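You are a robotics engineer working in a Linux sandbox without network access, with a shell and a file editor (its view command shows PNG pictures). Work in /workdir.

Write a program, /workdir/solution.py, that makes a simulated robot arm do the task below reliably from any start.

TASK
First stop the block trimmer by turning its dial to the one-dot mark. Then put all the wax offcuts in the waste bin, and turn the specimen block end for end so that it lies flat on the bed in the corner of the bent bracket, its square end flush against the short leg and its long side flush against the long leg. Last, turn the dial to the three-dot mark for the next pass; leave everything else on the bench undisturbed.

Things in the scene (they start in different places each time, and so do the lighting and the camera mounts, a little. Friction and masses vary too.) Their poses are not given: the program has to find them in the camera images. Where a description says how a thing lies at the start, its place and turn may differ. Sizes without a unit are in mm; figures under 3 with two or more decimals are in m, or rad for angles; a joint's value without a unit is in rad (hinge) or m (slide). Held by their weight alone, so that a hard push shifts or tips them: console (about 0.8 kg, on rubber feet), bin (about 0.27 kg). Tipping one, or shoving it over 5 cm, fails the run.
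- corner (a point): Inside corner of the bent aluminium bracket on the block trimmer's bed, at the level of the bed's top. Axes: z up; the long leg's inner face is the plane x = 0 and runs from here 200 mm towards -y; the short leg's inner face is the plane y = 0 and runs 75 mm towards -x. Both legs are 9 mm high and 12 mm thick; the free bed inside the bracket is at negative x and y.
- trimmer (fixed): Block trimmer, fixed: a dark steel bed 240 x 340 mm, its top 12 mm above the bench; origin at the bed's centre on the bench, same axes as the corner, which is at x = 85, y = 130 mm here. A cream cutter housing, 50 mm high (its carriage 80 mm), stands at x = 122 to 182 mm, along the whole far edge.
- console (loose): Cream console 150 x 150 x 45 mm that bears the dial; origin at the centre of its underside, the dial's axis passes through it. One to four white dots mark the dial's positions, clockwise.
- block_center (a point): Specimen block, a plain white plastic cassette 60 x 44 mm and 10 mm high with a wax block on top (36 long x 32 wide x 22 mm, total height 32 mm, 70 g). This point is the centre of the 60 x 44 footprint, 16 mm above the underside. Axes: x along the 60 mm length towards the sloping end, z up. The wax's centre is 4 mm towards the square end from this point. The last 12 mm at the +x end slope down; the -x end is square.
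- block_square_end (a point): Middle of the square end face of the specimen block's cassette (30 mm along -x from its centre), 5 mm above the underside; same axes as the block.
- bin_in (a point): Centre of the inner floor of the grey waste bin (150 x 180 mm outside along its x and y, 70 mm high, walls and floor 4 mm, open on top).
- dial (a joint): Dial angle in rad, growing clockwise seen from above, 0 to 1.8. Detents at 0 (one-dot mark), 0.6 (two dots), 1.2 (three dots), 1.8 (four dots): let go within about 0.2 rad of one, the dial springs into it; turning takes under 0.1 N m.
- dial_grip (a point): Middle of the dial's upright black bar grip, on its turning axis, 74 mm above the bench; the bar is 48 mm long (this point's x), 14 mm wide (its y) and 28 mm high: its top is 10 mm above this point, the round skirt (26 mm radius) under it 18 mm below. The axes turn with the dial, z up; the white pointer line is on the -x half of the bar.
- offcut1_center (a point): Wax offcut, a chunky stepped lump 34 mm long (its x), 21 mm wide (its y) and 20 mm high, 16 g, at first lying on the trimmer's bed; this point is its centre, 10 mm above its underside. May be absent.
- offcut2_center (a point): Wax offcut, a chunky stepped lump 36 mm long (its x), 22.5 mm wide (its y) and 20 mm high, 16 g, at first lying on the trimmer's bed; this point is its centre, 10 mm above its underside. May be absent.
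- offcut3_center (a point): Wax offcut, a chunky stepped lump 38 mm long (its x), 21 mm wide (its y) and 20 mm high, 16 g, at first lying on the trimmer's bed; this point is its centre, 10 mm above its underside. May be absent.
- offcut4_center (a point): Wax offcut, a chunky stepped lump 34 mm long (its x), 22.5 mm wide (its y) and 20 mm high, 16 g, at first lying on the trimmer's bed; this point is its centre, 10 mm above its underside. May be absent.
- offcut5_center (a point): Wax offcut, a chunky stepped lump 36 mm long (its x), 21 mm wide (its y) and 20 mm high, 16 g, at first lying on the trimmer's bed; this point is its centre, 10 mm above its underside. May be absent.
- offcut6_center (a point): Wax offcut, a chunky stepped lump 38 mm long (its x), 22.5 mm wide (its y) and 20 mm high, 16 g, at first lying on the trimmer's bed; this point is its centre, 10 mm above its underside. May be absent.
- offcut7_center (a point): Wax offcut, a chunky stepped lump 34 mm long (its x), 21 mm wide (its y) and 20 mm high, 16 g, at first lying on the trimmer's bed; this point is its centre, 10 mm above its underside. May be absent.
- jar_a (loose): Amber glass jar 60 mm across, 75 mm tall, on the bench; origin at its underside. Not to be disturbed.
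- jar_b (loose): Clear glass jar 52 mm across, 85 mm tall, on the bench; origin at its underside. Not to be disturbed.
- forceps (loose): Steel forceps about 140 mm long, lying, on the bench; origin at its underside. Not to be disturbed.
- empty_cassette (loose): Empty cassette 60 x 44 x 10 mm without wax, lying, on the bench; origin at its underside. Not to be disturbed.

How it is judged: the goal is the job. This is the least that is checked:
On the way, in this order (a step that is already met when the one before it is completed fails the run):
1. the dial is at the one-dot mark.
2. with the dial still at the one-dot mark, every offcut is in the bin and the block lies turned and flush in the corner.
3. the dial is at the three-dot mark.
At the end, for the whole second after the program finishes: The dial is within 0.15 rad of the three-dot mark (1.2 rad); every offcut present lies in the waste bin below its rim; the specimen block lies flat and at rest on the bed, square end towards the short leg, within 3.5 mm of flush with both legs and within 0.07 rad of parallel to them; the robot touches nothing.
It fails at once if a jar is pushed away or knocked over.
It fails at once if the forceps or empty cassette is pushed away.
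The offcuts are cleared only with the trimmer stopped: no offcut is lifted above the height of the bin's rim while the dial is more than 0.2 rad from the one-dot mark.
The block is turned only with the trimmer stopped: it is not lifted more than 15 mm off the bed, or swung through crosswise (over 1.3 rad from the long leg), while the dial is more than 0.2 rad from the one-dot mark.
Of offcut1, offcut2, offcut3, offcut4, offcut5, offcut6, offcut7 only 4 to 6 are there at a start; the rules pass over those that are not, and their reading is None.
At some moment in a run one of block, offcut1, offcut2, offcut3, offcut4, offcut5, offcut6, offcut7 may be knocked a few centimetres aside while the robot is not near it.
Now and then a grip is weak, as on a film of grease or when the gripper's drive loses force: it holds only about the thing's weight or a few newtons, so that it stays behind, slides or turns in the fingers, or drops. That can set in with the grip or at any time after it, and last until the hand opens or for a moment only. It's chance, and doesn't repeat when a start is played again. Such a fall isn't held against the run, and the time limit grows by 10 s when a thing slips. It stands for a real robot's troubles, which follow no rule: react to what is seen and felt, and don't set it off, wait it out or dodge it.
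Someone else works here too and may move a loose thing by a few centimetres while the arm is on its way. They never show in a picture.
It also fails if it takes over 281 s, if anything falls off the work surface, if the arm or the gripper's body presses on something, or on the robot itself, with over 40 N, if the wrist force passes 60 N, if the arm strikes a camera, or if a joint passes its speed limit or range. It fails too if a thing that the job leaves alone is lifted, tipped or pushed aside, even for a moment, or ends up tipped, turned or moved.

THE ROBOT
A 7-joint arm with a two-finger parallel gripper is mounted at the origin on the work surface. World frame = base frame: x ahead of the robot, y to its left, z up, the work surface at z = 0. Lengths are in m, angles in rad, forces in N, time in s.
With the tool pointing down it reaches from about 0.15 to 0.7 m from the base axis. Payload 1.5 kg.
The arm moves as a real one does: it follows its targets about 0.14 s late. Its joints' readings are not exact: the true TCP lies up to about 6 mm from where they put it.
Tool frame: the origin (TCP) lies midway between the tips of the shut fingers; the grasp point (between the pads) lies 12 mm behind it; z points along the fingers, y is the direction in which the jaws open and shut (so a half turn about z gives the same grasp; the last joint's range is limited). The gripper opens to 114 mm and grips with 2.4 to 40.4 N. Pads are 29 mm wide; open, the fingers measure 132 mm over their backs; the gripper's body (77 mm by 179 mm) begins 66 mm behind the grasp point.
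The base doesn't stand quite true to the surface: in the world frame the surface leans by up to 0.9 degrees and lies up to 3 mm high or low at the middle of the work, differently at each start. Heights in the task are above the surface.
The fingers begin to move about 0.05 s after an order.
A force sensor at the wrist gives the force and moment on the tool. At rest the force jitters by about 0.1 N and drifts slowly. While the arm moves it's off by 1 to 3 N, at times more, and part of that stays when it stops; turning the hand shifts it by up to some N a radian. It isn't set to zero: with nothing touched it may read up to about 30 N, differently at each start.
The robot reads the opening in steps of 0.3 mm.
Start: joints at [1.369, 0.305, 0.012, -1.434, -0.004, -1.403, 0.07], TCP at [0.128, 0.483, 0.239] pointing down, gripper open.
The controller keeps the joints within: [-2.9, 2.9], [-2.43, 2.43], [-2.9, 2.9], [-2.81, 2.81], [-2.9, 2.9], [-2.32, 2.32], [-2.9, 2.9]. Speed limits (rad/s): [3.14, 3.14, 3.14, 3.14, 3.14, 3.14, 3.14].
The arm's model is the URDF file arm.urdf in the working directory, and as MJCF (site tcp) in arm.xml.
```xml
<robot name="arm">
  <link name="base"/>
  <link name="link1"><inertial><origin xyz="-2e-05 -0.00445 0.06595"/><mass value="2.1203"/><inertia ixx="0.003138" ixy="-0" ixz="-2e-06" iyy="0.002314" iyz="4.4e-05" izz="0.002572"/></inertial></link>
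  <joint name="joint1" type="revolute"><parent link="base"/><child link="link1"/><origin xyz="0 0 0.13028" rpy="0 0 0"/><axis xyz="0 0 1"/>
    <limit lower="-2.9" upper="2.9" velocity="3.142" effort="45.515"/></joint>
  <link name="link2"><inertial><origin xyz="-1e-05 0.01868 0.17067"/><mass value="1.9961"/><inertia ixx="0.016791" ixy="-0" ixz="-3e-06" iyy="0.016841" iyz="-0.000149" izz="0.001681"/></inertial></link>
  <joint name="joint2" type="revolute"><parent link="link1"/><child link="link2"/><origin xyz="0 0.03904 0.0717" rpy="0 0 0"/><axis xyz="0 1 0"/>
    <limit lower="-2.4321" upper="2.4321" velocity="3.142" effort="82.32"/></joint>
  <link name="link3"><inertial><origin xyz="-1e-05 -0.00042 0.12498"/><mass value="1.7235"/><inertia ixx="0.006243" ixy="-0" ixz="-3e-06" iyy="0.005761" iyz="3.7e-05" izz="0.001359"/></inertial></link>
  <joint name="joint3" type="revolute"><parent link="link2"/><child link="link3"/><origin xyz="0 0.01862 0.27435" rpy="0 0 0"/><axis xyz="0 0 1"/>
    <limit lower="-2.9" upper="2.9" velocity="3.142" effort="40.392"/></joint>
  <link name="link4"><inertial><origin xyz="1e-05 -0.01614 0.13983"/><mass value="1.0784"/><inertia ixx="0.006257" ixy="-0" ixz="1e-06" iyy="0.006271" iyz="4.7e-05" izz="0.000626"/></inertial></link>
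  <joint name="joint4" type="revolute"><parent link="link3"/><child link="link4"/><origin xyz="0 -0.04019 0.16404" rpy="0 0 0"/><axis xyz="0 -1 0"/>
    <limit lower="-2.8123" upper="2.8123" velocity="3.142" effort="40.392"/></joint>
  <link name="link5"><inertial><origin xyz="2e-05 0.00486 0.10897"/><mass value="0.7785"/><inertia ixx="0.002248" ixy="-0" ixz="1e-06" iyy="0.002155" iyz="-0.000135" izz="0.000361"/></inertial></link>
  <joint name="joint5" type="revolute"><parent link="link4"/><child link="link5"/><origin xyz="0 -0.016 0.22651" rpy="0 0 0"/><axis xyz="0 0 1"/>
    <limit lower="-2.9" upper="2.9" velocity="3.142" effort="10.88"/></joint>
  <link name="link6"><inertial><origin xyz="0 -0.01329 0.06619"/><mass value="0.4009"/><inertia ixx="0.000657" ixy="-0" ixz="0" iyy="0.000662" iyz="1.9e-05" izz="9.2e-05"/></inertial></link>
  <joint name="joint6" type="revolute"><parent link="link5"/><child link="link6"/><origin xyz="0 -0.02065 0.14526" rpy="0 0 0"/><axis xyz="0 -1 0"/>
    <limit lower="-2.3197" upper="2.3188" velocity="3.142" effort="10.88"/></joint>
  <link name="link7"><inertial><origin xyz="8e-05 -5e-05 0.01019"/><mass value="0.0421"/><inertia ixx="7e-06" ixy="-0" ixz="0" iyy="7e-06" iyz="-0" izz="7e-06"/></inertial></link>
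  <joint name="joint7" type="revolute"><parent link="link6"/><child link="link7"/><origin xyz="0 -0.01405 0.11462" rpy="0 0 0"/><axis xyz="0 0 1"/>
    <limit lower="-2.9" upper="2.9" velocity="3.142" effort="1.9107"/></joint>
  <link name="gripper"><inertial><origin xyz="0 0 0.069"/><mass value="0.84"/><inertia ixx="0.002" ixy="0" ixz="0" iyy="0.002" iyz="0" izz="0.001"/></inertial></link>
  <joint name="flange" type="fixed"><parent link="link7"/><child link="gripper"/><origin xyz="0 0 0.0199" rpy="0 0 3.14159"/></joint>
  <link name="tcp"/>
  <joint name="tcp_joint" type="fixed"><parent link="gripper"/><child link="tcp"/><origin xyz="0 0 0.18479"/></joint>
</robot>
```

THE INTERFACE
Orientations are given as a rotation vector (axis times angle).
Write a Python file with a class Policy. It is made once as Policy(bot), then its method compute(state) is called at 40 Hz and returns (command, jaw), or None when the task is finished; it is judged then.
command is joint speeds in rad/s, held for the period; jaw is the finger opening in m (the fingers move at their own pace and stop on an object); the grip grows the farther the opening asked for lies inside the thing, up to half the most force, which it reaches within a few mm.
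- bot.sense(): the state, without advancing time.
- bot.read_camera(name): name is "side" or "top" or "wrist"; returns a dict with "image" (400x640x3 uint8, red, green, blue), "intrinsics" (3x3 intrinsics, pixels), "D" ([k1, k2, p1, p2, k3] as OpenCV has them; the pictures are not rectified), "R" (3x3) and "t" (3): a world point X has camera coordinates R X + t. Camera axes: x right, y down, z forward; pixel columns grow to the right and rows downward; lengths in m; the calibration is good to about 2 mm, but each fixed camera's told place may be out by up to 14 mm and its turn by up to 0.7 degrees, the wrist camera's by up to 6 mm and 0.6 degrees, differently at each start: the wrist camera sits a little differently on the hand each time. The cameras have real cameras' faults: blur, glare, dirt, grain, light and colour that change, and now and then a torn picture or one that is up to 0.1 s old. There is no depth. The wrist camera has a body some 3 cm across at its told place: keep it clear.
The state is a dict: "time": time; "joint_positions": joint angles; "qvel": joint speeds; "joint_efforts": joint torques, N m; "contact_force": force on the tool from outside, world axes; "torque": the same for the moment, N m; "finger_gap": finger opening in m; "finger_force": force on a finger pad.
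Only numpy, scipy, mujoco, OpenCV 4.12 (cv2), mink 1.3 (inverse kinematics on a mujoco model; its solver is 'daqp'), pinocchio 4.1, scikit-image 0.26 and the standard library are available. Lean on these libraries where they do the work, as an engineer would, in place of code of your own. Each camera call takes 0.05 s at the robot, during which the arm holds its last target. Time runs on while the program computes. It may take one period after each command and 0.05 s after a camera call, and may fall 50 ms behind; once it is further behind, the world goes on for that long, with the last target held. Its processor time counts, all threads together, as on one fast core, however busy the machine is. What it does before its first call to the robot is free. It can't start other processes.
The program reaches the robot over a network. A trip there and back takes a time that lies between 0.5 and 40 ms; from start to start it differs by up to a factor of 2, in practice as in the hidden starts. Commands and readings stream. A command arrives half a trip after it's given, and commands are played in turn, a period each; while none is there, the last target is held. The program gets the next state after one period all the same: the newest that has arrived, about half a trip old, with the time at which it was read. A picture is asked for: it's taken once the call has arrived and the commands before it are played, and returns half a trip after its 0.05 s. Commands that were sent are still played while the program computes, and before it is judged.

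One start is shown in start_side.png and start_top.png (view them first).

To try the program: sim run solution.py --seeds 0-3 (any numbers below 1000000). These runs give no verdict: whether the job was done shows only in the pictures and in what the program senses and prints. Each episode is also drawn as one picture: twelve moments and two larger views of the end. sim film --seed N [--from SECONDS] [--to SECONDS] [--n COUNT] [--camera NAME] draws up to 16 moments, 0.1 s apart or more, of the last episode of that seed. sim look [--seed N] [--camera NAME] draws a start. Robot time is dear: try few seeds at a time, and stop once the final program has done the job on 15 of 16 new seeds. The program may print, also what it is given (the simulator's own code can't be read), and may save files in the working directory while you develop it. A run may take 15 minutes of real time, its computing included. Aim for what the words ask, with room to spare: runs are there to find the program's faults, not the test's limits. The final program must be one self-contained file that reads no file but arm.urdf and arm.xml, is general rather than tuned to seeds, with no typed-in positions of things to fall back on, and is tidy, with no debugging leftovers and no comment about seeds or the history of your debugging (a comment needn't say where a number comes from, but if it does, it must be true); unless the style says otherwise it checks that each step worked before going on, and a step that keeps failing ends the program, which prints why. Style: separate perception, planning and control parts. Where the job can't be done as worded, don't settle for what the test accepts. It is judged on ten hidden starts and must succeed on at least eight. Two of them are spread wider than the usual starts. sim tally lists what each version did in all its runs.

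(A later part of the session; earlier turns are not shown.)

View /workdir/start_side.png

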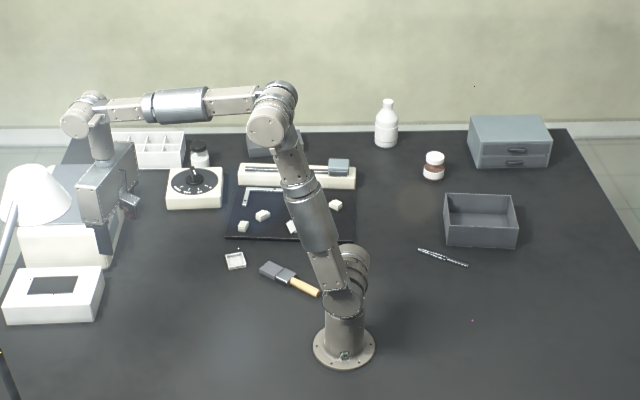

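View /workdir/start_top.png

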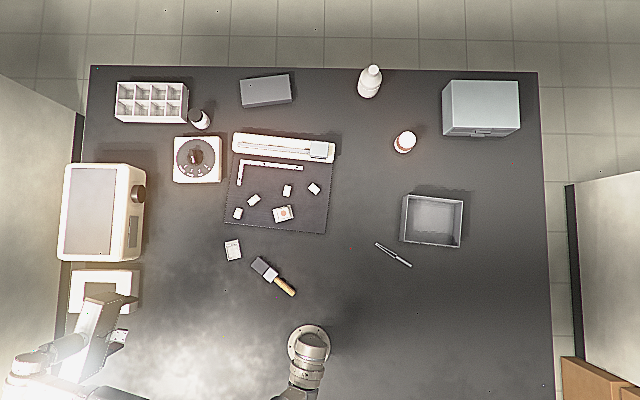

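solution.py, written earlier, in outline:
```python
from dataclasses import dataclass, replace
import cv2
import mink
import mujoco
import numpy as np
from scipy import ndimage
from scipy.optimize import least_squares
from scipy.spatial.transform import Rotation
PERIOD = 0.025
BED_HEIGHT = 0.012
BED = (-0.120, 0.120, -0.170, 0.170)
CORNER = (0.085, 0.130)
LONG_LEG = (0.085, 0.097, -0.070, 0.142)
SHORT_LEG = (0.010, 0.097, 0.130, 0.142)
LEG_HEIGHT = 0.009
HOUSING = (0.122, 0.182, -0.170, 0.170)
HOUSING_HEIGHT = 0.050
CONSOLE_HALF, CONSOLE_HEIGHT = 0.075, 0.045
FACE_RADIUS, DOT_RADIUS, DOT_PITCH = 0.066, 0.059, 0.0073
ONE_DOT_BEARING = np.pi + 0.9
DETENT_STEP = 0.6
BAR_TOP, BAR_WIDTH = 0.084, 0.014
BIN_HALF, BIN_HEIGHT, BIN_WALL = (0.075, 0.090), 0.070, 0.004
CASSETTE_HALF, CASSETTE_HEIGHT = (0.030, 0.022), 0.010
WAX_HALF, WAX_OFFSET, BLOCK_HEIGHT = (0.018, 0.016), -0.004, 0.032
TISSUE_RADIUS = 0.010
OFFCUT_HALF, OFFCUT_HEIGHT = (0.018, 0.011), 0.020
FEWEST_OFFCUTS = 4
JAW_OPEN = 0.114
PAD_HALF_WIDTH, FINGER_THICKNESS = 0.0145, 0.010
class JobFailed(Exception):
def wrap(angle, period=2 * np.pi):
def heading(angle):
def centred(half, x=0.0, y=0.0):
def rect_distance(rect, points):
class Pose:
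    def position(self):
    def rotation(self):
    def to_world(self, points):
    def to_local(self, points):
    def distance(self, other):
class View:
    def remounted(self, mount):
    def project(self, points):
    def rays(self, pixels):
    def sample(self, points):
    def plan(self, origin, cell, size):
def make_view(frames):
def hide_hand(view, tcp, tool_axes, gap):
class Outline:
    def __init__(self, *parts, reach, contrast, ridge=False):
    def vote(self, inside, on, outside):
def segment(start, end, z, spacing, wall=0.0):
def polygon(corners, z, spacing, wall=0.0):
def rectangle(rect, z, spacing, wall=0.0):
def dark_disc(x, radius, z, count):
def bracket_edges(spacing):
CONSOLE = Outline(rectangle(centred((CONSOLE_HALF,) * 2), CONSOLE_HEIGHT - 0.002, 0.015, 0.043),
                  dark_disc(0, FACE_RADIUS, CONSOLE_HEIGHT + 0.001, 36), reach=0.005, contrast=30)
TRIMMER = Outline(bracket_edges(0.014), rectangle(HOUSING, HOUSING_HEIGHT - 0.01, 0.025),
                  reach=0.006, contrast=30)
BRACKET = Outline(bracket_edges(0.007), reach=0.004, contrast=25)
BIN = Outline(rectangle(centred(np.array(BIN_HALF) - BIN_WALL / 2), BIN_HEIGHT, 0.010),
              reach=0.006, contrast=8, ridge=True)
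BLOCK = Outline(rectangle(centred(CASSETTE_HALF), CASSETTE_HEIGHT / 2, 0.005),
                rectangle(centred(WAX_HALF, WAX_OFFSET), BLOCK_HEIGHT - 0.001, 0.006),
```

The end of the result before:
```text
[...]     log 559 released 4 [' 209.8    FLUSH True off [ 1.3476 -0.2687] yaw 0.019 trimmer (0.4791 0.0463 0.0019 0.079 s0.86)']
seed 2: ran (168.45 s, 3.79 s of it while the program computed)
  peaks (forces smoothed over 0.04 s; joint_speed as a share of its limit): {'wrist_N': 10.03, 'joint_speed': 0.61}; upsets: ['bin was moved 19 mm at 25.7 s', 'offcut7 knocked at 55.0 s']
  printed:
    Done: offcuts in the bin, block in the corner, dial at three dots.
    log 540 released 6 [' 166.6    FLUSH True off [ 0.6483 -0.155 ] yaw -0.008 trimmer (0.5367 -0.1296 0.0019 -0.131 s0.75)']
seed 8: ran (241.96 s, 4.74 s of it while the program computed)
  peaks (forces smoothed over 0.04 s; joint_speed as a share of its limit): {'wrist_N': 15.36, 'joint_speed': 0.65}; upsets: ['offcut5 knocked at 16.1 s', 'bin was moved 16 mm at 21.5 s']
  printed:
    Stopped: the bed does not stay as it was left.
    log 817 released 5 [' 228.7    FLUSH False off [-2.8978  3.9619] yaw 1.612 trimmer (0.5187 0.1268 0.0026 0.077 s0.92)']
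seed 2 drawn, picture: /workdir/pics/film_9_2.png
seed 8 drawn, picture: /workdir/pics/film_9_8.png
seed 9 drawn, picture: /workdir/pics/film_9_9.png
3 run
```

```bash
cd /workdir; cut -c1-230 data/r540.txt; grep -e FLUSH -e find_block -e '>' data/r817.txt | grep -v -e probe -e see_off -e relocate -e set_jaw -e descend| tail -62|cut -c1-150
```

```text
   0.6    candidates V0 -> [(0.4329 -0.4284 -0.0050 1.393 s0.91) (0.6159 -0.0693 -0.0131 1.441 s0.36) (0.6339 -0.2225 0.0276 1.473 s0.29)]
   0.6    candidates V0 -> [(0.5417 -0.1277 0.0178 -0.126 s0.94) (0.5306 -0.1896 0.0280 -0.134 s0.53) (0.5588 -0.0164 0.0064 -0.137 s0.46)]
   0.6    candidates V0 -> [(0.4582 0.3156 0.0064 2.964 s0.69) (0.5496 -0.0360 -0.0056 1.442 s0.20) (0.7404 -0.1190 0.0074 3.013 s0.17)]
   0.6 > locate_console
   7.6    relocate V1 -> (0.4234 -0.4335 -0.0041 1.391 s0.93)
   9.3    relocate V2 -> (0.4227 -0.4306 -0.0035 1.387 s0.93)
  11.1    relocate V3 -> (0.4251 -0.4284 -0.0027 1.395 s0.98)
  11.1    calibrate_mount V3 -> [-0.0004 -0.0039 -0.0007 -0.0044 -0.0034 -0.0007]
  11.1 > set_dial
  13.0    relocate V4 -> (0.4257 -0.4323 -0.0032 1.391 s0.93)
  13.0    find_console V4 -> (0.4257 -0.4323 -0.0032 -0.180 s0.93)
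  13.0    read_dial V4 -> 1.7500
  13.0 > turn_dial
  16.5    probe[[0 0 -1] 0.0270 0.0250 5.0000] -> False at [ 0.4253 -0.432   0.0636] err [-0.4329  0.2529 -0.1273] dF 1.2 gap 0.0439 ff 0.0
  16.5    descend[[ 0.4257 -0.4323  0.0638] 0.0908] -> True at [ 0.4253 -0.432   0.0636] err [-0.4329  0.2529 -0.1273] dF 2.4 gap 0.0439 ff 0.0
  17.0    set_jaw[0.0000] -> None at [ 0.4254 -0.4321  0.0635] err [-0.3528  0.1491 -0.2083] dF 2.2 gap 0.0138 ff 20.2
  20.7    set_jaw[0.0340] -> None at [ 0.4254 -0.4338  0.0634] err [-0.3724 -1.5323 -0.3931] dF 2.7 gap 0.0341 ff 0.0
  23.5    relocate V5 -> (0.4258 -0.4319 -0.0036 -0.178 s0.93)
  23.5    find_console V5 -> (0.4258 -0.4319 -0.0036 -0.178 s0.93)
  23.5    read_dial V5 -> 0.0500
  23.5 > locate_bin
  26.9    relocate V6 -> (0.4680 0.3198 0.0051 2.964 s0.97)
  26.9 > locate_trimmer
  32.9    relocate V9 -> (0.5363 -0.1299 0.0016 -0.133 s0.99)
  32.9    relocate V9 -> None
  32.9    relocate V9 -> (0.5376 -0.1333 0.0041 -0.134 s0.86)
  32.9    find_block V9 -> (0.4808 -0.0548 0.0118 0.142 s0.98)
  32.9    see_offcuts V9 -> [(0.4394 -0.1754 0.0118 1.386 s1.00) (0.5104 -0.1411 0.0118 2.239 s1.00) (0.5573 -0.2035 0.0118 0.916 s1.00) (0.5673 -0.2732 0.0118 1.447 s1.00) (0.4862 -0.2559 0.0118 2.906 s0.75)]
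  32.9    see_offcuts V9 -> [(0.4407 -0.1778 0.0118 1.438 s1.00) (0.4679 0.0203 0.0118 -0.007 s1.00) (0.4853 -0.2632 0.0118 2.874 s1.00) (0.5103 -0.1442 0.0118 2.271 s1.00) (0.5561 -0.2070 0.0118 0.959 s1.00)]
  32.9    see_offcuts V9 -> [(0.4685 0.0220 0.0118 3.110 s1.00) (0.4858 -0.2644 0.0118 2.827 s1.00) (0.5109 -0.1435 0.0118 2.276 s1.00) (0.5581 -0.2079 0.0118 0.941 s1.00) (0.5691 -0.2773 0.0118 1.446 s1.00)]
  37.7    probe[[0 0 -1] 0.0280 0.0250 5.0000] -> False at [ 0.5596 -0.1131  0.0235] err [-0.4456  0.0219 -0.2529] dF 1.1 gap 0.0003 ff 0.0
  37.7    descend[[ 0.56   -0.1131  0.0238] 0.0518] -> True at [ 0.5596 -0.1131  0.0235] err [-0.4456  0.0219 -0.2529] dF 3.1 gap 0.0003 ff 0.0
  39.4    probe[[0 0 -1] 0.0240 0.0100 4.0000] -> True at [ 0.5597 -0.1132  0.0139] err [-0.0011  0.0028 -0.0317] dF 6.9 gap 0.0003 ff 3.9
  39.4 > clear_offcuts
  39.4 > pick_offcut
  42.7    find_block V10 -> None
  42.7    see_offcuts V10 -> [(0.4408 -0.1772 0.0139 1.468 s1.00) (0.5111 -0.1423 0.0139 2.361 s1.00)]
  46.7    probe[[0 0 -1] 0.0310 0.0250 5.0000] -> False at [ 0.44   -0.1781  0.0189] err [-0.8245 -0.8469 -0.0674] dF 1.3 gap 0.0439 ff 0.0
  46.7    descend[[ 0.4408 -0.1772  0.0189] 0.0499] -> True at [ 0.44   -0.1781  0.0189] err [-0.8245 -0.8469 -0.0674] dF 4.1 gap 0.0439 ff 0.0
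  47.1    set_jaw[0.0000] -> None at [ 0.4401 -0.1781  0.0187] err [-0.7024 -0.8797 -0.2161] dF 0.4 gap 0.0209 ff 20.2
  47.1 > bin_offcut
  50.8    relocate V11 -> (0.4680 0.3199 0.0074 2.960 s1.00)
  53.2    set_jaw[0.0349] -> None at [0.4495 0.359  0.0473] err [ 0.6254 -0.9996 -0.0588] dF 0.4 gap 0.0347 ff 0.0
  53.9 > pick_offcut
  56.6    find_block V12 -> (0.4808 -0.0547 0.0139 0.194 s0.60)
  56.6    see_offcuts V12 -> [(0.4841 -0.1101 0.0139 2.272 s1.00)]
  60.4    probe[[0 0 -1] 0.0310 0.0250 5.0000] -> False at [ 0.4835 -0.1101  0.0187] err [-0.6416 -0.0483 -0.2396] dF 1.0 gap 0.0359 ff 0.0
  60.4    descend[[ 0.4841 -0.1101  0.0189] 0.0499] -> True at [ 0.4835 -0.1101  0.0187] err [-0.6416 -0.0483 -0.2396] dF 2.3 gap 0.0359 ff 0.0
  60.8    set_jaw[0.0000] -> None at [ 0.4836 -0.1102  0.0186] err [-0.5316 -0.0839 -0.3739] dF 0.3 gap 0.0209 ff 20.2
  60.8 > bin_offcut
  64.3    relocate V13 -> (0.4681 0.3198 0.0073 2.961 s1.00)
  66.6    set_jaw[0.0346] -> None at [0.4359 0.2886 0.047 ] err [-0.1286 -0.4282 -0.2501] dF 0.4 gap 0.0344 ff 0.0
  67.3 > pick_offcut
  70.4    see_offcuts V14 -> [(0.5584 -0.2074 0.0139 0.926 s1.00) (0.5693 -0.2765 0.0139 1.463 s1.00) (0.4980 -0.2618 0.0139 1.161 s1.00)]
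  74.2    probe[[0 0 -1] 0.0310 0.0250 5.0000] -> False at [ 0.5578 -0.2077  0.0187] err [-0.6511 -0.3135 -0.2251] dF 1.5 gap 0.0439 ff 0.0
  74.2    descend[[ 0.5584 -0.2074  0.0189] 0.0499] -> True at [ 0.5578 -0.2077  0.0187] err [-0.6511 -0.3135 -0.2251] dF 2.1 gap 0.0439 ff 0.0
  74.6    set_jaw[0.0000] -> None at [ 0.5579 -0.2077  0.0186] err [-0.5409 -0.3453 -0.3389] dF 0.5 gap 0.0224 ff 20.2
  74.6 > bin_offcut
  78.5    relocate V15 -> (0.4680 0.3199 0.0073 2.961 s1.00)
  80.8    set_jaw[0.0364] -> None at [0.4425 0.3241 0.0471] err [ 0.0169 -0.4285 -0.1364] dF 0.3 gap 0.0362 ff 0.0
  81.5 > pick_offcut
  84.5    see_offcuts V16 -> [(0.4849 -0.2636 0.0139 2.841 s1.00) (0.5683 -0.2765 0.0139 1.445 s1.00)]
  88.3    probe[[0 0 -1] 0.0310 0.0250 5.0000] -> False at [ 0.5676 -0.2772  0.0188] err [-0.7632 -0.6892 -0.1669] dF 1.2 gap 0.0439 ff 0.0
  88.3    descend[[ 0.5683 -0.2765  0.0189] 0.0499] -> True at [ 0.5676 -0.2772  0.0188] err [-0.7632 -0.6892 -0.1669] dF 2.7 gap 0.0439 ff 0.0
  88.8    set_jaw[0.0000] -> None at [ 0.5677 -0.2772  0.0187] err [-0.6458 -0.7409 -0.2552] dF 0.5 gap 0.0209 ff 20.2
  88.8 > bin_offcut
  92.9    relocate V17 -> (0.4680 0.3199 0.0073 2.961 s1.00)
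  95.4    set_jaw[0.0346] -> None at [0.5005 0.3498 0.0473] err [ 0.4565 -0.8622 -0.0314] dF 0.2 gap 0.0344 ff 0.0
  96.1 > pick_offcut
  99.4    see_offcuts V18 -> [(0.4861 -0.2660 0.0139 2.844 s1.00)]
 103.1    probe[[0 0 -1] 0.0310 0.0250 5.0000] -> False at [ 0.4854 -0.266   0.0187] err [-0.6934  0.0226 -0.2433] dF 0.9 gap 0.0439 ff 0.0
 103.1    descend[[ 0.4861 -0.266   0.0189] 0.0499] -> True at [ 0.4854 -0.266   0.0187] err [-0.6934  0.0226 -0.2433] dF 1.8 gap 0.0439 ff 0.0
 103.6    set_jaw[0.0000] -> None at [ 0.4855 -0.2661  0.0186] err [-0.5798 -0.0317 -0.364 ] dF 0.5 gap 0.0209 ff 20.2
 103.6 > bin_offcut
 107.6    relocate V19 -> (0.4680 0.3199 0.0072 2.961 s1.00)
 110.1    set_jaw[0.0349] -> None at [0.487  0.2794 0.047 ] err [-0.1304 -0.4374 -0.2005] dF 0.4 gap 0.0347 ff 0.0
 110.8 > pick_offcut
 113.0    find_block V20 -> (0.4800 -0.0545 0.0139 0.135 s0.93)
 113.0    see_offcuts V20 -> [(0.4671 0.0202 0.0139 0.082 s1.00)]
 117.0    probe[[0 0 -1] 0.0310 0.0250 5.0000] -> False at [0.4664 0.0199 0.0187] err [-0.6754 -0.2893 -0.2392] dF 1.0 gap 0.0439 ff 0.0
 117.0    descend[[0.4671 0.0202 0.0189] 0.0499] -> True at [0.4664 0.0199 0.0187] err [-0.6754 -0.2893 -0.2392] dF 1.9 gap 0.0439 ff 0.0
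 117.4    set_jaw[0.0000] -> None at [0.4665 0.0199 0.0185] err [-0.5507 -0.2837 -0.3853] dF 0.6 gap 0.0224 ff 20.2
 117.4 > bin_offcut
 120.3    relocate V21 -> (0.4680 0.3199 0.0072 2.962 s1.00)
 122.7    set_jaw[0.0364] -> None at [0.4933 0.3152 0.0469] err [-0.3327 -0.0764 -0.306 ] dF 0.7 gap 0.0362 ff 0.0
 129.5    find_block V24 -> (0.4809 -0.0549 0.0139 0.139 s0.95)
 129.5    see_offcuts V24 -> []
 129.5    see_offcuts V24 -> []
 129.5    see_offcuts V24 -> []
 129.5 > place_block
 131.6    find_block V25 -> (0.4805 -0.0546 0.0139 0.139 s0.88)
 131.6    see_offcuts V25 -> []
 131.6    FLUSH False off [  32.2861 -129.4848] yaw 1.840 trimmer (0.5376 -0.1304 0.0019 -0.131 s1.00)
 131.6 > carry_block
 135.2    probe[[0 0 -1] 0.0240 0.0250 5.0000] -> False at [ 0.476  -0.0551  0.0297] err [-0.5469  0.0083 -0.2278] dF 1.1 gap 0.0540 ff 0.0
 135.2    descend[[ 0.4765 -0.0551  0.0299] 0.0539] -> True at [ 0.476  -0.0551  0.0297] err [-0.5469  0.0083 -0.2278] dF 2.3 gap 0.0540 ff 0.0
 135.7    set_jaw[0.0000] -> None at [ 0.4761 -0.0551  0.0296] err [-0.4367  0.0004 -0.3519] dF 0.6 gap 0.0319 ff 20.1
 135.7 > seat_block
 141.7    probe[[0 0 -1] 0.0130 0.0100 3.0000] -> True at [ 0.6081 -0.04    0.0312] err [-0.0487 -0.0466 -0.0864] dF 4.3 gap 0.0319 ff 20.1
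 143.8    probe[[ 0.9915 -0.1302  0.    ] 0.0100 0.0060 3.0000] -> True at [ 0.611  -0.04    0.0315] err [ 0.001  -0.0075 -0.0107] dF 4.4 gap 0.0319 ff 20.1
 146.5    probe[[0.1302 0.9915 0.    ] 0.0100 0.0060 3.0000] -> False at [ 0.611  -0.0395  0.0314] err [-0.7999 -9.5306 -0.1027] dF 3.2 gap 0.0319 ff 20.2
 147.7    probe[[ 0.9915 -0.1302  0.    ] 0.0020 0.0040 2.0000] -> False at [ 0.6116 -0.0349  0.0314] err [-2.1933 -4.5972 -0.0961] dF 3.7 gap 0.0319 ff 20.2
 148.5    probe[[0 0 -1] 0.0020 0.0050 2.0000] -> True at [ 0.6117 -0.0342  0.0315] err [-0.0015 -0.0036 -0.0068] dF 3.7 gap 0.0319 ff 20.2
 149.0    set_jaw[0.0540] -> None at [ 0.6128 -0.031   0.0292] err [ 1.1297  3.1669 -2.2911] dF 10.8 gap 0.0540 ff 0.0
 151.9    find_block V26 -> (0.6115 -0.0390 0.0139 -1.708 s0.76)
 151.9    see_offcuts V26 -> []
 151.9    FLUSH True off [ 0.5905 -0.3718] yaw -0.006 trimmer (0.5365 -0.1294 0.0019 -0.131 s0.74)
 151.9 > set_dial
 154.6    relocate V27 -> (0.4255 -0.4323 -0.0013 -0.179 s0.93)
 154.6    find_console V27 -> (0.4255 -0.4323 -0.0013 -0.179 s0.93)
 154.6    read_dial V27 -> 0.0500
 154.6 > turn_dial
 158.8    probe[[0 0 -1] 0.0270 0.0250 5.0000] -> False at [ 0.425  -0.4322  0.0656] err [-0.564   0.1699 -0.0653] dF 1.0 gap 0.0439 ff 0.0
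 158.8    descend[[ 0.4255 -0.4323  0.0657] 0.0927] -> True at [ 0.425  -0.4322  0.0656] err [-0.564   0.1699 -0.0653] dF 1.8 gap 0.0439 ff 0.0
 159.3    set_jaw[0.0000] -> None at [ 0.4246 -0.4319  0.0655] err [-0.9717  0.493  -0.1574] dF 1.5 gap 0.0138 ff 20.2
 162.1    set_jaw[0.0340] -> None at [ 0.4253 -0.4338  0.0652] err [-0.2027 -1.4539 -0.5327] dF 4.3 gap 0.0341 ff 0.0
 164.4    relocate V28 -> (0.4256 -0.4321 -0.0014 -0.179 s0.93)
 164.4    find_console V28 -> (0.4256 -0.4321 -0.0014 -0.179 s0.93)
 164.4    read_dial V28 -> 1.1500
 166.6    find_block V29 -> (0.6120 -0.0393 0.0139 -1.710 s0.70)
 166.6    see_offcuts V29 -> []
 166.6    FLUSH True off [ 0.6483 -0.155 ] yaw -0.008 trimmer (0.5367 -0.1296 0.0019 -0.131 s0.75)
 127.9    FLUSH False off [ 9.4237 -1.1702] yaw -0.003 trimmer (0.5187 0.1270 0.0026 0.077 s0.97)
 127.9 > carry_block
 132.7 > seat_block
 145.3    find_block V25 -> (0.5777 0.2355 0.0146 0.084 s0.66)
 145.3    FLUSH False off [-3.4304  4.2401] yaw 1.577 trimmer (0.5187 0.1272 0.0026 0.078 s0.94)
 145.3 > carry_block
 152.1    find_block V26 -> (0.5727 0.2300 0.0146 -1.491 s0.60)
 152.1    FLUSH True off [ 1.5565 -0.9302] yaw 0.003 trimmer (0.5184 0.1270 0.0026 0.077 s0.93)
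 152.1 > set_dial
 153.8    find_console V27 -> (0.5323 0.4321 0.0067 -0.187 s0.95)
 153.8    read_dial V27 -> 0.0300
 153.8 > turn_dial
 163.1    find_console V28 -> (0.5321 0.4320 0.0067 -0.187 s0.95)
 163.1    read_dial V28 -> 1.2100
 164.9    find_block V29 -> (0.5776 0.2341 0.0146 0.008 s0.70)
 164.9    FLUSH False off [-2.4361  3.8969] yaw 1.501 trimmer (0.5189 0.1268 0.0026 0.077 s0.91)
 164.9 > set_dial
 166.6    find_console V30 -> (0.5285 0.4325 0.0050 -0.188 s0.99)
 166.6    read_dial V30 -> 1.2900
 166.6 > turn_dial
 176.4    find_console V31 -> (0.5321 0.4319 0.0067 -0.188 s0.95)
 176.4    read_dial V31 -> 0.0300
 176.4 > clear_offcuts
 181.9    find_block V34 -> None
 181.9    find_block V34 -> (0.5729 0.2294 0.0146 -1.498 s0.66)
 181.9 > place_block
 184.2    find_block V35 -> (0.5729 0.2298 0.0146 -1.496 s0.68)
 184.2    FLUSH True off [ 1.5759 -1.3221] yaw -0.003 trimmer (0.5190 0.1269 0.0026 0.077 s0.91)
 184.2 > set_dial
 185.8    find_console V36 -> (0.5324 0.4320 0.0068 -0.187 s0.95)
 185.8    read_dial V36 -> 0.0300
 185.8 > turn_dial
 195.2    find_console V37 -> (0.5322 0.4320 0.0067 -0.186 s0.95)
 195.2    read_dial V37 -> 1.2100
 197.0    find_block V38 -> (0.5776 0.2346 0.0146 0.124 s0.68)
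 197.0    FLUSH False off [-2.8237  3.8945] yaw 1.617 trimmer (0.5189 0.1269 0.0026 0.078 s0.90)
 197.0 > set_dial
 198.7    find_console V39 -> (0.5324 0.4320 0.0066 -0.187 s0.95)
 198.7    read_dial V39 -> 1.2100
 198.7 > turn_dial
 208.3    find_console V40 -> (0.5320 0.4318 0.0067 -0.187 s0.95)
 208.3    read_dial V40 -> 0.0300
 208.3 > clear_offcuts
 213.7    find_block V43 -> None
 213.7    find_block V43 -> (0.5729 0.2293 0.0146 -1.501 s0.67)
 213.7 > place_block
 216.0    find_block V44 -> (0.5730 0.2297 0.0146 -1.497 s0.68)
 216.0    FLUSH True off [ 1.5345 -1.2974] yaw -0.003 trimmer (0.5190 0.1268 0.0026 0.077 s0.91)
 216.0 > set_dial
 217.6    find_console V45 -> (0.5323 0.4319 0.0067 -0.187 s0.95)
 217.6    read_dial V45 -> 0.0300
 217.6 > turn_dial
 227.0    find_console V46 -> (0.5321 0.4319 0.0067 -0.186 s0.95)
 227.0    read_dial V46 -> 1.2100
 228.7    find_block V47 -> (0.5775 0.2345 0.0146 0.118 s0.68)
 228.7    FLUSH False off [-2.8978  3.9619] yaw 1.612 trimmer (0.5187 0.1268 0.0026 0.077 s0.92)
 228.7 > set_dial
 230.4    find_console V48 -> (0.5324 0.4319 0.0065 -0.187 s0.95)
 230.4    read_dial V48 -> 1.2100
 230.4 > turn_dial
 240.1    find_console V49 -> (0.5320 0.4318 0.0066 -0.186 s0.95)
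 240.1    read_dial V49 -> 0.0300
```

```bash
cd /workdir; cat > dev/lib.py <<'E'
import sys,pickle,glob; sys.path.insert(0,'/workdir')
from solution import *
np.set_printoptions(precision=1,suppress=True,linewidth=200)
def load(k): return pickle.load(open(f'/workdir/data/r{k}.pkl','rb'))
def img(v): return cv2.imdecode(v['frame']['image'],1)
def view(v,top=False):
    V=make_view([dict(v['frame'],image=img(v)[...,::-1])])
    if not top: V=V.remounted(v['mount']); hide_hand(V,*v['tool'],v['gap'])
    return V
def known(v,k): return Pose(*v['known'][k]) if v['known'][k] else None
def f(ps): return ' | '.join('%.4f %.4f %.4f %.3f s=%.2f'%(p.x,p.y,p.z,p.yaw,p.score) if p else 'None' for p in ps)
def series(L,a,b,n=4):
    T=[t for t in L['ticks'] if a<=t['time']<=b]
    for t in T[::n]: print('%.2f'%t['time'],'cmd',(t['point']-T[0]['point'])*1e3,'tcp',(t['tcp']-T[0]['point'])*1e3,'F',t['contact_force']-T[0]['contact_force'],'%.1f'%(t['finger_gap']*1e3))
E
python - <<'E'
from dev.lib import *
L=load(540); series(L,140,149.6,6); print(); series(L,38.3,39.8,2)
ims=[]
for k,ii in ((540,(25,26,29)),(817,(24,25,29)),(559,(-1,-6,-9))):
    L=load(k)
    for i in ii: ims.append(cv2.resize(img(L['views'][i])[20:170,240:400],None,fx=2.6,fy=2.6,interpolation=cv2.INTER_CUBIC))
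cv2.imwrite('pics/v.png',np.vstack([np.hstack(ims[i:i+3]) for i in (0,3,6)]))
E
grep -h -A6 seat_block data/r817.txt data/r559.txt | cut -c1-170;  grep FLUSH data/r559.txt
```

View /workdir/pics/v.png

```text
140.02 cmd [0. 0. 0.] tcp [-18.8 -18.   -0.4] F [0. 0. 0.] 31.9
140.17 cmd [8.7 7.3 0. ] tcp [-1.3 -1.  -0.5] F [1.8 2.4 0.7] 31.9
140.32 cmd [9.5 8.1 0. ] tcp [ 7.3  6.8 -0.7] F [ 0.8  1.3 -0.4] 31.9
140.47 cmd [9.5 8.1 0. ] tcp [ 9.   8.  -0.6] F [1.  1.1 0.3] 31.9
140.62 cmd [9.5 8.1 0. ] tcp [ 9.1  8.  -0.5] F [0.9 1.1 0.2] 31.9
140.77 cmd [ 9.5  8.1 -0.5] tcp [ 9.1  8.  -0.4] F [0.8 1.2 0.4] 31.9
140.92 cmd [ 9.5  8.1 -2. ] tcp [ 9.   8.  -0.8] F [1.  1.1 1. ] 31.9
141.07 cmd [ 9.5  8.1 -3.5] tcp [ 9.7  8.  -1.7] F [1.  1.2 0.3] 31.9
141.22 cmd [ 9.5  8.1 -5. ] tcp [10.5  8.  -2.8] F [1.3 1.2 0.2] 31.9
141.37 cmd [ 9.5  8.1 -6.5] tcp [10.5  8.  -4.3] F [1.5 0.7 0.2] 31.9
141.52 cmd [ 9.5  8.1 -8. ] tcp [ 9.7  8.  -6.4] F [ 1.3  0.4 -0. ] 31.9
141.67 cmd [ 9.7  7.9 -6.7] tcp [ 9.7  7.8 -6.8] F [1.2 0.4 5. ] 31.9
141.82 cmd [ 9.7  7.9 -6.1] tcp [ 9.7  7.8 -6.8] F [1.  0.3 5.1] 31.9
141.97 cmd [ 9.7  7.9 -5.7] tcp [ 9.7  7.8 -6.7] F [1.1 0.  5. ] 31.9
142.12 cmd [ 9.7  7.9 -5.7] tcp [ 9.6  7.9 -6.8] F [ 1.6 -0.2  5.3] 31.9
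142.27 cmd [ 9.7  7.9 -5.7] tcp [ 9.4  8.1 -6.8] F [1.4 0.3 4.6] 31.9
142.42 cmd [ 9.7  7.9 -5.7] tcp [ 9.4  8.1 -6.8] F [2.  0.3 4.4] 31.9
142.57 cmd [ 9.7  7.9 -5.7] tcp [ 9.2  8.1 -6.8] F [2.1 0.4 4.5] 31.9
142.72 cmd [ 9.7  7.9 -5.7] tcp [ 9.   8.2 -6.8] F [2.1 0.4 4.7] 31.9
142.87 cmd [10.6  7.8 -5.7] tcp [ 9.   8.2 -6.8] F [2.3 0.3 4.5] 31.9
143.02 cmd [11.5  7.6 -5.7] tcp [ 8.8  8.4 -6.6] F [1.8 0.7 2.2] 31.9
143.17 cmd [12.4  7.5 -5.7] tcp [ 8.9  8.3 -6.4] F [0.9 0.7 1.3] 31.9
143.32 cmd [13.3  7.4 -5.7] tcp [10.   8.  -6.4] F [0.8 0.8 0.9] 31.9
143.47 cmd [14.2  7.3 -5.7] tcp [11.7  7.8 -6.4] F [1.  1.1 1. ] 31.9
143.62 cmd [15.1  7.2 -5.7] tcp [12.4  7.8 -6.4] F [-0.   1.   1.7] 31.9
143.77 cmd [12.5  7.8 -6.4] tcp [12.5  7.8 -6.4] F [-1.9  1.2  2.7] 31.9
143.92 cmd [12.2  7.9 -6.4] tcp [12.5  7.7 -6.7] F [-3.7  1.7  8.2] 31.9
144.07 cmd [12.   7.9 -6.4] tcp [12.5  7.7 -6.8] F [-3.6  2.   9.6] 31.9
144.22 cmd [12.   7.9 -6.4] tcp [12.4  7.7 -6.8] F [-3.4  2.   9.5] 31.9
144.37 cmd [12.   7.9 -6.4] tcp [12.5  7.7 -6.8] F [-3.4  2.   9.4] 31.9
144.52 cmd [12.   7.9 -6.4] tcp [12.5  7.7 -6.8] F [-3.4  1.9  9.3] 31.9
144.67 cmd [12.1  8.4 -6.4] tcp [12.5  7.7 -6.8] F [-3.3  1.9  9.3] 31.9
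144.82 cmd [12.2  9.3 -6.4] tcp [12.5  7.7 -6.8] F [-3.4  1.9  9.3] 31.9
144.97 cmd [12.3 10.1 -6.4] tcp [12.4  7.7 -6.8] F [-3.4  1.6  9. ] 31.9
145.12 cmd [12.4 11.  -6.4] tcp [12.5  7.8 -6.8] F [-3.4  1.   9.1] 31.9
145.27 cmd [12.5 11.9 -6.4] tcp [12.5  7.8 -6.8] F [-3.5  1.   9.1] 31.9
145.42 cmd [12.7 12.8 -6.4] tcp [12.5  7.8 -6.8] F [-3.5  1.   9.2] 31.9
145.57 cmd [12.8 13.7 -6.4] tcp [12.5  7.8 -6.8] F [-3.5  1.1  9.2] 31.9
145.72 cmd [12.9 14.6 -6.4] tcp [12.5  7.8 -6.8] F [-3.3  0.1  9.2] 31.9
145.87 cmd [13.  15.5 -6.4] tcp [12.5  7.9 -6.7] F [-3.1 -0.1  9. ] 31.9
146.02 cmd [13.1 16.4 -6.4] tcp [12.5  7.9 -6.7] F [-3.4 -0.3  8.6] 31.9
146.17 cmd [13.3 17.3 -6.4] tcp [12.5  7.9 -6.6] F [-3.5 -0.5  8.4] 31.9
146.32 cmd [13.3 17.8 -6.4] tcp [12.5  8.  -6.5] F [-3.7 -0.4  8.2] 31.9
146.47 cmd [13.3 17.8 -6.4] tcp [12.5  8.3 -6.5] F [-3.6 -0.7  7.9] 31.9
146.62 cmd [13.3 17.8 -6.4] tcp [12.5  8.3 -6.5] F [-3.5 -0.7  7.9] 31.9
146.77 cmd [13.3 17.8 -6.4] tcp [12.5  8.3 -6.5] F [-3.7 -0.5  7.9] 31.9
146.92 cmd [13.3 17.8 -6.4] tcp [12.5  8.3 -6.5] F [-3.6 -0.6  7.8] 31.9
147.07 cmd [13.9 17.7 -6.4] tcp [12.5  8.3 -6.5] F [-3.6 -0.5  7.9] 31.9
147.22 cmd [14.5 17.7 -6.4] tcp [12.5  8.3 -6.5] F [-3.3 -0.6  7.6] 31.9
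147.37 cmd [15.1 17.6 -6.4] tcp [12.5  8.5 -6.5] F [-3.2 -0.3  6.6] 31.9
147.52 cmd [15.3 17.6 -6.4] tcp [12.9 11.1 -6.5] F [-2.4  0.   4.6] 31.9
147.67 cmd [15.3 17.6 -6.4] tcp [13.1 13.  -6.5] F [-3.4 -0.3  5. ] 31.9
147.82 cmd [15.3 17.6 -6.4] tcp [13.2 13.6 -6.5] F [-4.  -0.6  5.7] 31.9
147.97 cmd [15.3 17.6 -6.4] tcp [13.2 13.6 -6.4] F [-4.  -0.9  5.8] 31.9
148.12 cmd [15.3 17.6 -6.4] tcp [13.2 13.6 -6.4] F [-4.  -0.8  5.9] 31.9
148.27 cmd [15.3 17.6 -7.2] tcp [13.2 13.6 -6.5] F [-3.9 -0.9  6.1] 31.9
148.42 cmd [15.3 17.6 -7.9] tcp [13.2 13.6 -6.5] F [-4.6 -0.6  7.8] 31.9
148.57 cmd [13.2 13.6 -6.5] tcp [13.2 13.6 -6.6] F [-5.3 -0.   6.6] 32.2
148.72 cmd [13.2 13.6 -6.5] tcp [18.9 16.3 -7.6] F [1.3 0.5 0.8] 45.1
148.87 cmd [13.2 13.6 -6.5] tcp [16.1 18.9 -8.2] F [0.8 1.3 1. ] 53.4
149.02 cmd [13.2 13.6 -6.4] tcp [14.3 16.8 -8.8] F [1.  1.3 0.9] 54.0
149.17 cmd [13.2 13.6  1.6] tcp [13.1 15.2 -8.7] F [1.  1.6 0.7] 54.0
149.32 cmd [13.2 13.6 28.7] tcp [ 9.6 14.5 -2.2] F [ 0.7  1.  -0.7] 54.0
149.47 cmd [13.2 13.6 62.6] tcp [10.8 14.2 23. ] F [0.4 1.2 0.2] 54.0

38.32 cmd [0. 0. 0.] tcp [-0.3 -0.   1.2] F [0. 0. 0.] 0.3
38.37 cmd [ 0.   0.  -0.5] tcp [-0.3  0.   0.7] F [ 0.3  0.2 -0.1] 0.3
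38.42 cmd [ 0.  0. -1.] tcp [-0.4  0.   0.2] F [ 0.2 -0.2 -0.3] 0.3
38.47 cmd [ 0.   0.  -1.5] tcp [-0.4  0.  -0.3] F [ 0.3 -0.1 -0.5] 0.3
38.52 cmd [ 0.  0. -2.] tcp [-0.4  0.  -0.8] F [ 0.1  0.1 -0.6] 0.3
38.57 cmd [ 0.   0.  -2.5] tcp [-0.4  0.  -1.3] F [ 0.2  0.1 -0.4] 0.3
38.62 cmd [ 0.  0. -3.] tcp [-0.4  0.  -1.8] F [ 0.3  0.1 -0.3] 0.3
38.67 cmd [ 0.   0.  -3.5] tcp [-0.4  0.  -2.3] F [ 0.2  0.4 -0.5] 0.3
38.72 cmd [ 0.  0. -4.] tcp [-0.4  0.  -2.8] F [-0.2  0.2 -0.3] 0.3
38.77 cmd [ 0.   0.  -4.5] tcp [-0.4  0.  -3.3] F [ 0.2  0.6 -0.4] 0.3
38.82 cmd [ 0.  0. -5.] tcp [-0.4  0.  -3.8] F [ 0.2  0.6 -0.5] 0.3
38.87 cmd [ 0.   0.  -5.5] tcp [-0.4  0.  -4.3] F [ 0.1  0.3 -0.2] 0.3
38.92 cmd [ 0.  0. -6.] tcp [-0.4  0.  -4.8] F [ 0.1  0.2 -0.1] 0.3
38.97 cmd [ 0.   0.  -6.5] tcp [-0.4  0.  -5.3] F [ 0.3  0.3 -0.3] 0.3
39.02 cmd [ 0.  0. -7.] tcp [-0.4  0.  -5.7] F [ 0.2  0.3 -0.2] 0.3
39.07 cmd [ 0.   0.  -7.5] tcp [-0.4  0.  -6.2] F [ 0.1  0.2 -0.4] 0.3
39.12 cmd [ 0.  0. -8.] tcp [-0.4  0.  -6.8] F [ 0.4  0.  -0.7] 0.3
39.17 cmd [ 0.   0.  -8.5] tcp [-0.4  0.  -7.2] F [-0.   0.3 -0.6] 0.3
39.22 cmd [ 0.  0. -9.] tcp [-0.4  0.  -7.7] F [-0.   0.1 -0.3] 0.3
39.27 cmd [ 0.   0.  -9.5] tcp [-0.4  0.  -7.8] F [-0.2  0.3  2.5] 0.3
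39.32 cmd [  0.   0. -10.] tcp [-0.4 -0.  -7.8] F [-0.3  0.1  2.9] 0.3
39.37 cmd [-0.4 -0.  -7.9] tcp [-0.4 -0.  -7.9] F [-0.   0.1  5.4] 0.3
39.42 cmd [-0.4 -0.  -7.8] tcp [-0.4 -0.  -7.9] F [-0.2  0.2  7.3] 0.3
39.58 cmd [-0.4 -0.  -7.1] tcp [-0.4 -0.  -7.9] F [-0.1  0.1  6.5] 0.3
39.63 cmd [-0.4 -0.  -4.6] tcp [-0.5 -0.6 -7.9] F [ 0.3 -0.9  5.9] 1.8
39.68 cmd [-0.4 -0.   0.3] tcp [-0.7 -2.6 -7.8] F [-0.1 -1.   4.4] 5.8
39.73 cmd [-0.4 -0.   7.6] tcp [-1.1 -5.  -7.7] F [-0.7 -2.2  4.5] 10.7
39.78 cmd [-0.4 -0.  17.2] tcp [-2.6 -7.  -7.4] F [ 2.3 -1.6 -0.2] 16.3
 112.0 > seat_block
 117.9    probe[[0 0 -1] 0.0130 0.0100 3.0000] -> True at [0.5708 0.2285 0.0303] err [-0.0102  0.0031 -0.0233] dF 3.5 gap 0.0319 ff 20.2
 119.7    probe[[0.9971 0.0765 0.    ] 0.0100 0.0060 3.0000] -> True at [0.573  0.2262 0.0305] err [ 0.0222 -0.      0.0026] dF 4.1 gap 0.0319 ff 20.2
 122.4    probe[[-0.0765  0.9971  0.    ] 0.0100 0.0060 3.0000] -> False at [0.5727 0.2274 0.0304] err [ 0.9215 -8.7579 -0.0738] dF 6.7 gap 0.0319 ff 20.2
 123.4    probe[[0.9971 0.0765 0.    ] 0.0020 0.0040 2.0000] -> True at [0.5727 0.2274 0.0305] err [0.0088 0.0065 0.0114] dF 2.9 gap 0.0319 ff 20.2
 124.4    probe[[0 0 -1] 0.0020 0.0050 2.0000] -> True at [0.5729 0.2271 0.0303] err [-0.0003  0.0011 -0.007 ] dF 6.9 gap 0.0319 ff 20.2
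 124.9    set_jaw[0.0540] -> None at [0.575  0.2244 0.0276] err [ 2.0963 -2.7744 -2.7018] dF 17.3 gap 0.0540 ff 0.0
--
 132.7 > seat_block
 135.3    probe[[0 0 -1] 0.0130 0.0100 3.0000] -> True at [0.5689 0.2296 0.0304] err [-0.0114 -0.0033 -0.0244] dF 4.1 gap 0.0319 ff 20.1
 137.4    probe[[0.9971 0.0767 0.    ] 0.0100 0.0060 3.0000] -> True at [0.5727 0.2291 0.0307] err [ 0.014  -0.003   0.0104] dF 4.9 gap 0.0319 ff 20.1
 139.8    probe[[-0.0767  0.9971  0.    ] 0.0100 0.0060 3.0000] -> True at [0.5721 0.2343 0.0306] err [-0.0003  0.0118  0.0195] dF 8.3 gap 0.0319 ff 20.1
 141.0    probe[[0.9971 0.0767 0.    ] 0.0020 0.0040 2.0000] -> False at [0.5722 0.2342 0.0305] err [-1.9461 -0.2103 -0.1042] dF 2.1 gap 0.0319 ff 20.1
 141.8    probe[[0 0 -1] 0.0020 0.0050 2.0000] -> True at [0.5722 0.2342 0.0305] err [-0.0015  0.006  -0.0069] dF 2.3 gap 0.0319 ff 20.1
 142.3    set_jaw[0.0540] -> None at [0.5724 0.2371 0.0293] err [ 0.2528  2.9218 -1.1476] dF 9.2 gap 0.0540 ff 0.0
--
  98.2 > seat_block
 102.8    probe[[0 0 -1] 0.0130 0.0100 3.0000] -> True at [0.5297 0.1494 0.0287] err [ 0.0515  0.0138 -0.0091] dF 5.2 gap 0.0319 ff 20.2
 104.7    probe[[0.9968 0.0796 0.    ] 0.0100 0.0060 3.0000] -> True at [0.5329 0.1496 0.0288] err [0.0048 0.0025 0.0042] dF 4.0 gap 0.0319 ff 20.2
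 107.3    probe[[-0.0796  0.9968  0.    ] 0.0100 0.0060 3.0000] -> False at [0.5325 0.1534 0.0286] err [ 0.8982 -6.1107 -0.1262] dF 5.3 gap 0.0319 ff 20.2
 108.4    probe[[0.9968 0.0796 0.    ] 0.0020 0.0040 2.0000] -> True at [0.5324 0.1547 0.0287] err [ 0.0101 -0.0008  0.0096] dF 2.5 gap 0.0319 ff 20.2
 109.2    probe[[0 0 -1] 0.0020 0.0050 2.0000] -> True at [0.5324 0.1547 0.0286] err [-0.0036 -0.004  -0.0067] dF 6.7 gap 0.0319 ff 20.2
 109.8    set_jaw[0.0540] -> None at [0.5324 0.157  0.0265] err [-0.0078  2.3113 -2.0793] dF 15.8 gap 0.0540 ff 0.0
  94.0    FLUSH False off [  12.3172 -115.7124] yaw 0.661 trimmer (0.4800 0.0461 0.0019 0.080 s1.00)
 112.7    FLUSH True off [ 0.6112 -0.2673] yaw 0.010 trimmer (0.4794 0.0465 0.0019 0.079 s0.86)
 125.8    FLUSH False off [-3.203   4.6831] yaw 1.579 trimmer (0.4790 0.0461 0.0019 0.079 s0.86)
 144.5    FLUSH False off [-3.2209  4.6613] yaw 1.578 trimmer (0.4790 0.0464 0.0019 0.079 s0.86)
 151.1    FLUSH False off [-2.6088  4.1312] yaw 1.575 trimmer (0.4797 0.0464 0.0019 0.078 s0.86)
 158.0    FLUSH True off [ 1.248  -0.3944] yaw 0.011 trimmer (0.4790 0.0463 0.0019 0.079 s0.87)
 171.2    FLUSH False off [-2.41    4.5699] yaw 1.582 trimmer (0.4790 0.0463 0.0019 0.079 s0.85)
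 189.9    FLUSH False off [-2.4866  4.5249] yaw 1.579 trimmer (0.4791 0.0464 0.0019 0.079 s0.86)
 196.4    FLUSH True off [ 1.3431 -0.4766] yaw 0.005 trimmer (0.4798 0.0464 0.0019 0.078 s0.86)
 209.8    FLUSH True off [ 1.3476 -0.2687] yaw 0.019 trimmer (0.4791 0.0463 0.0019 0.079 s0.86)
```

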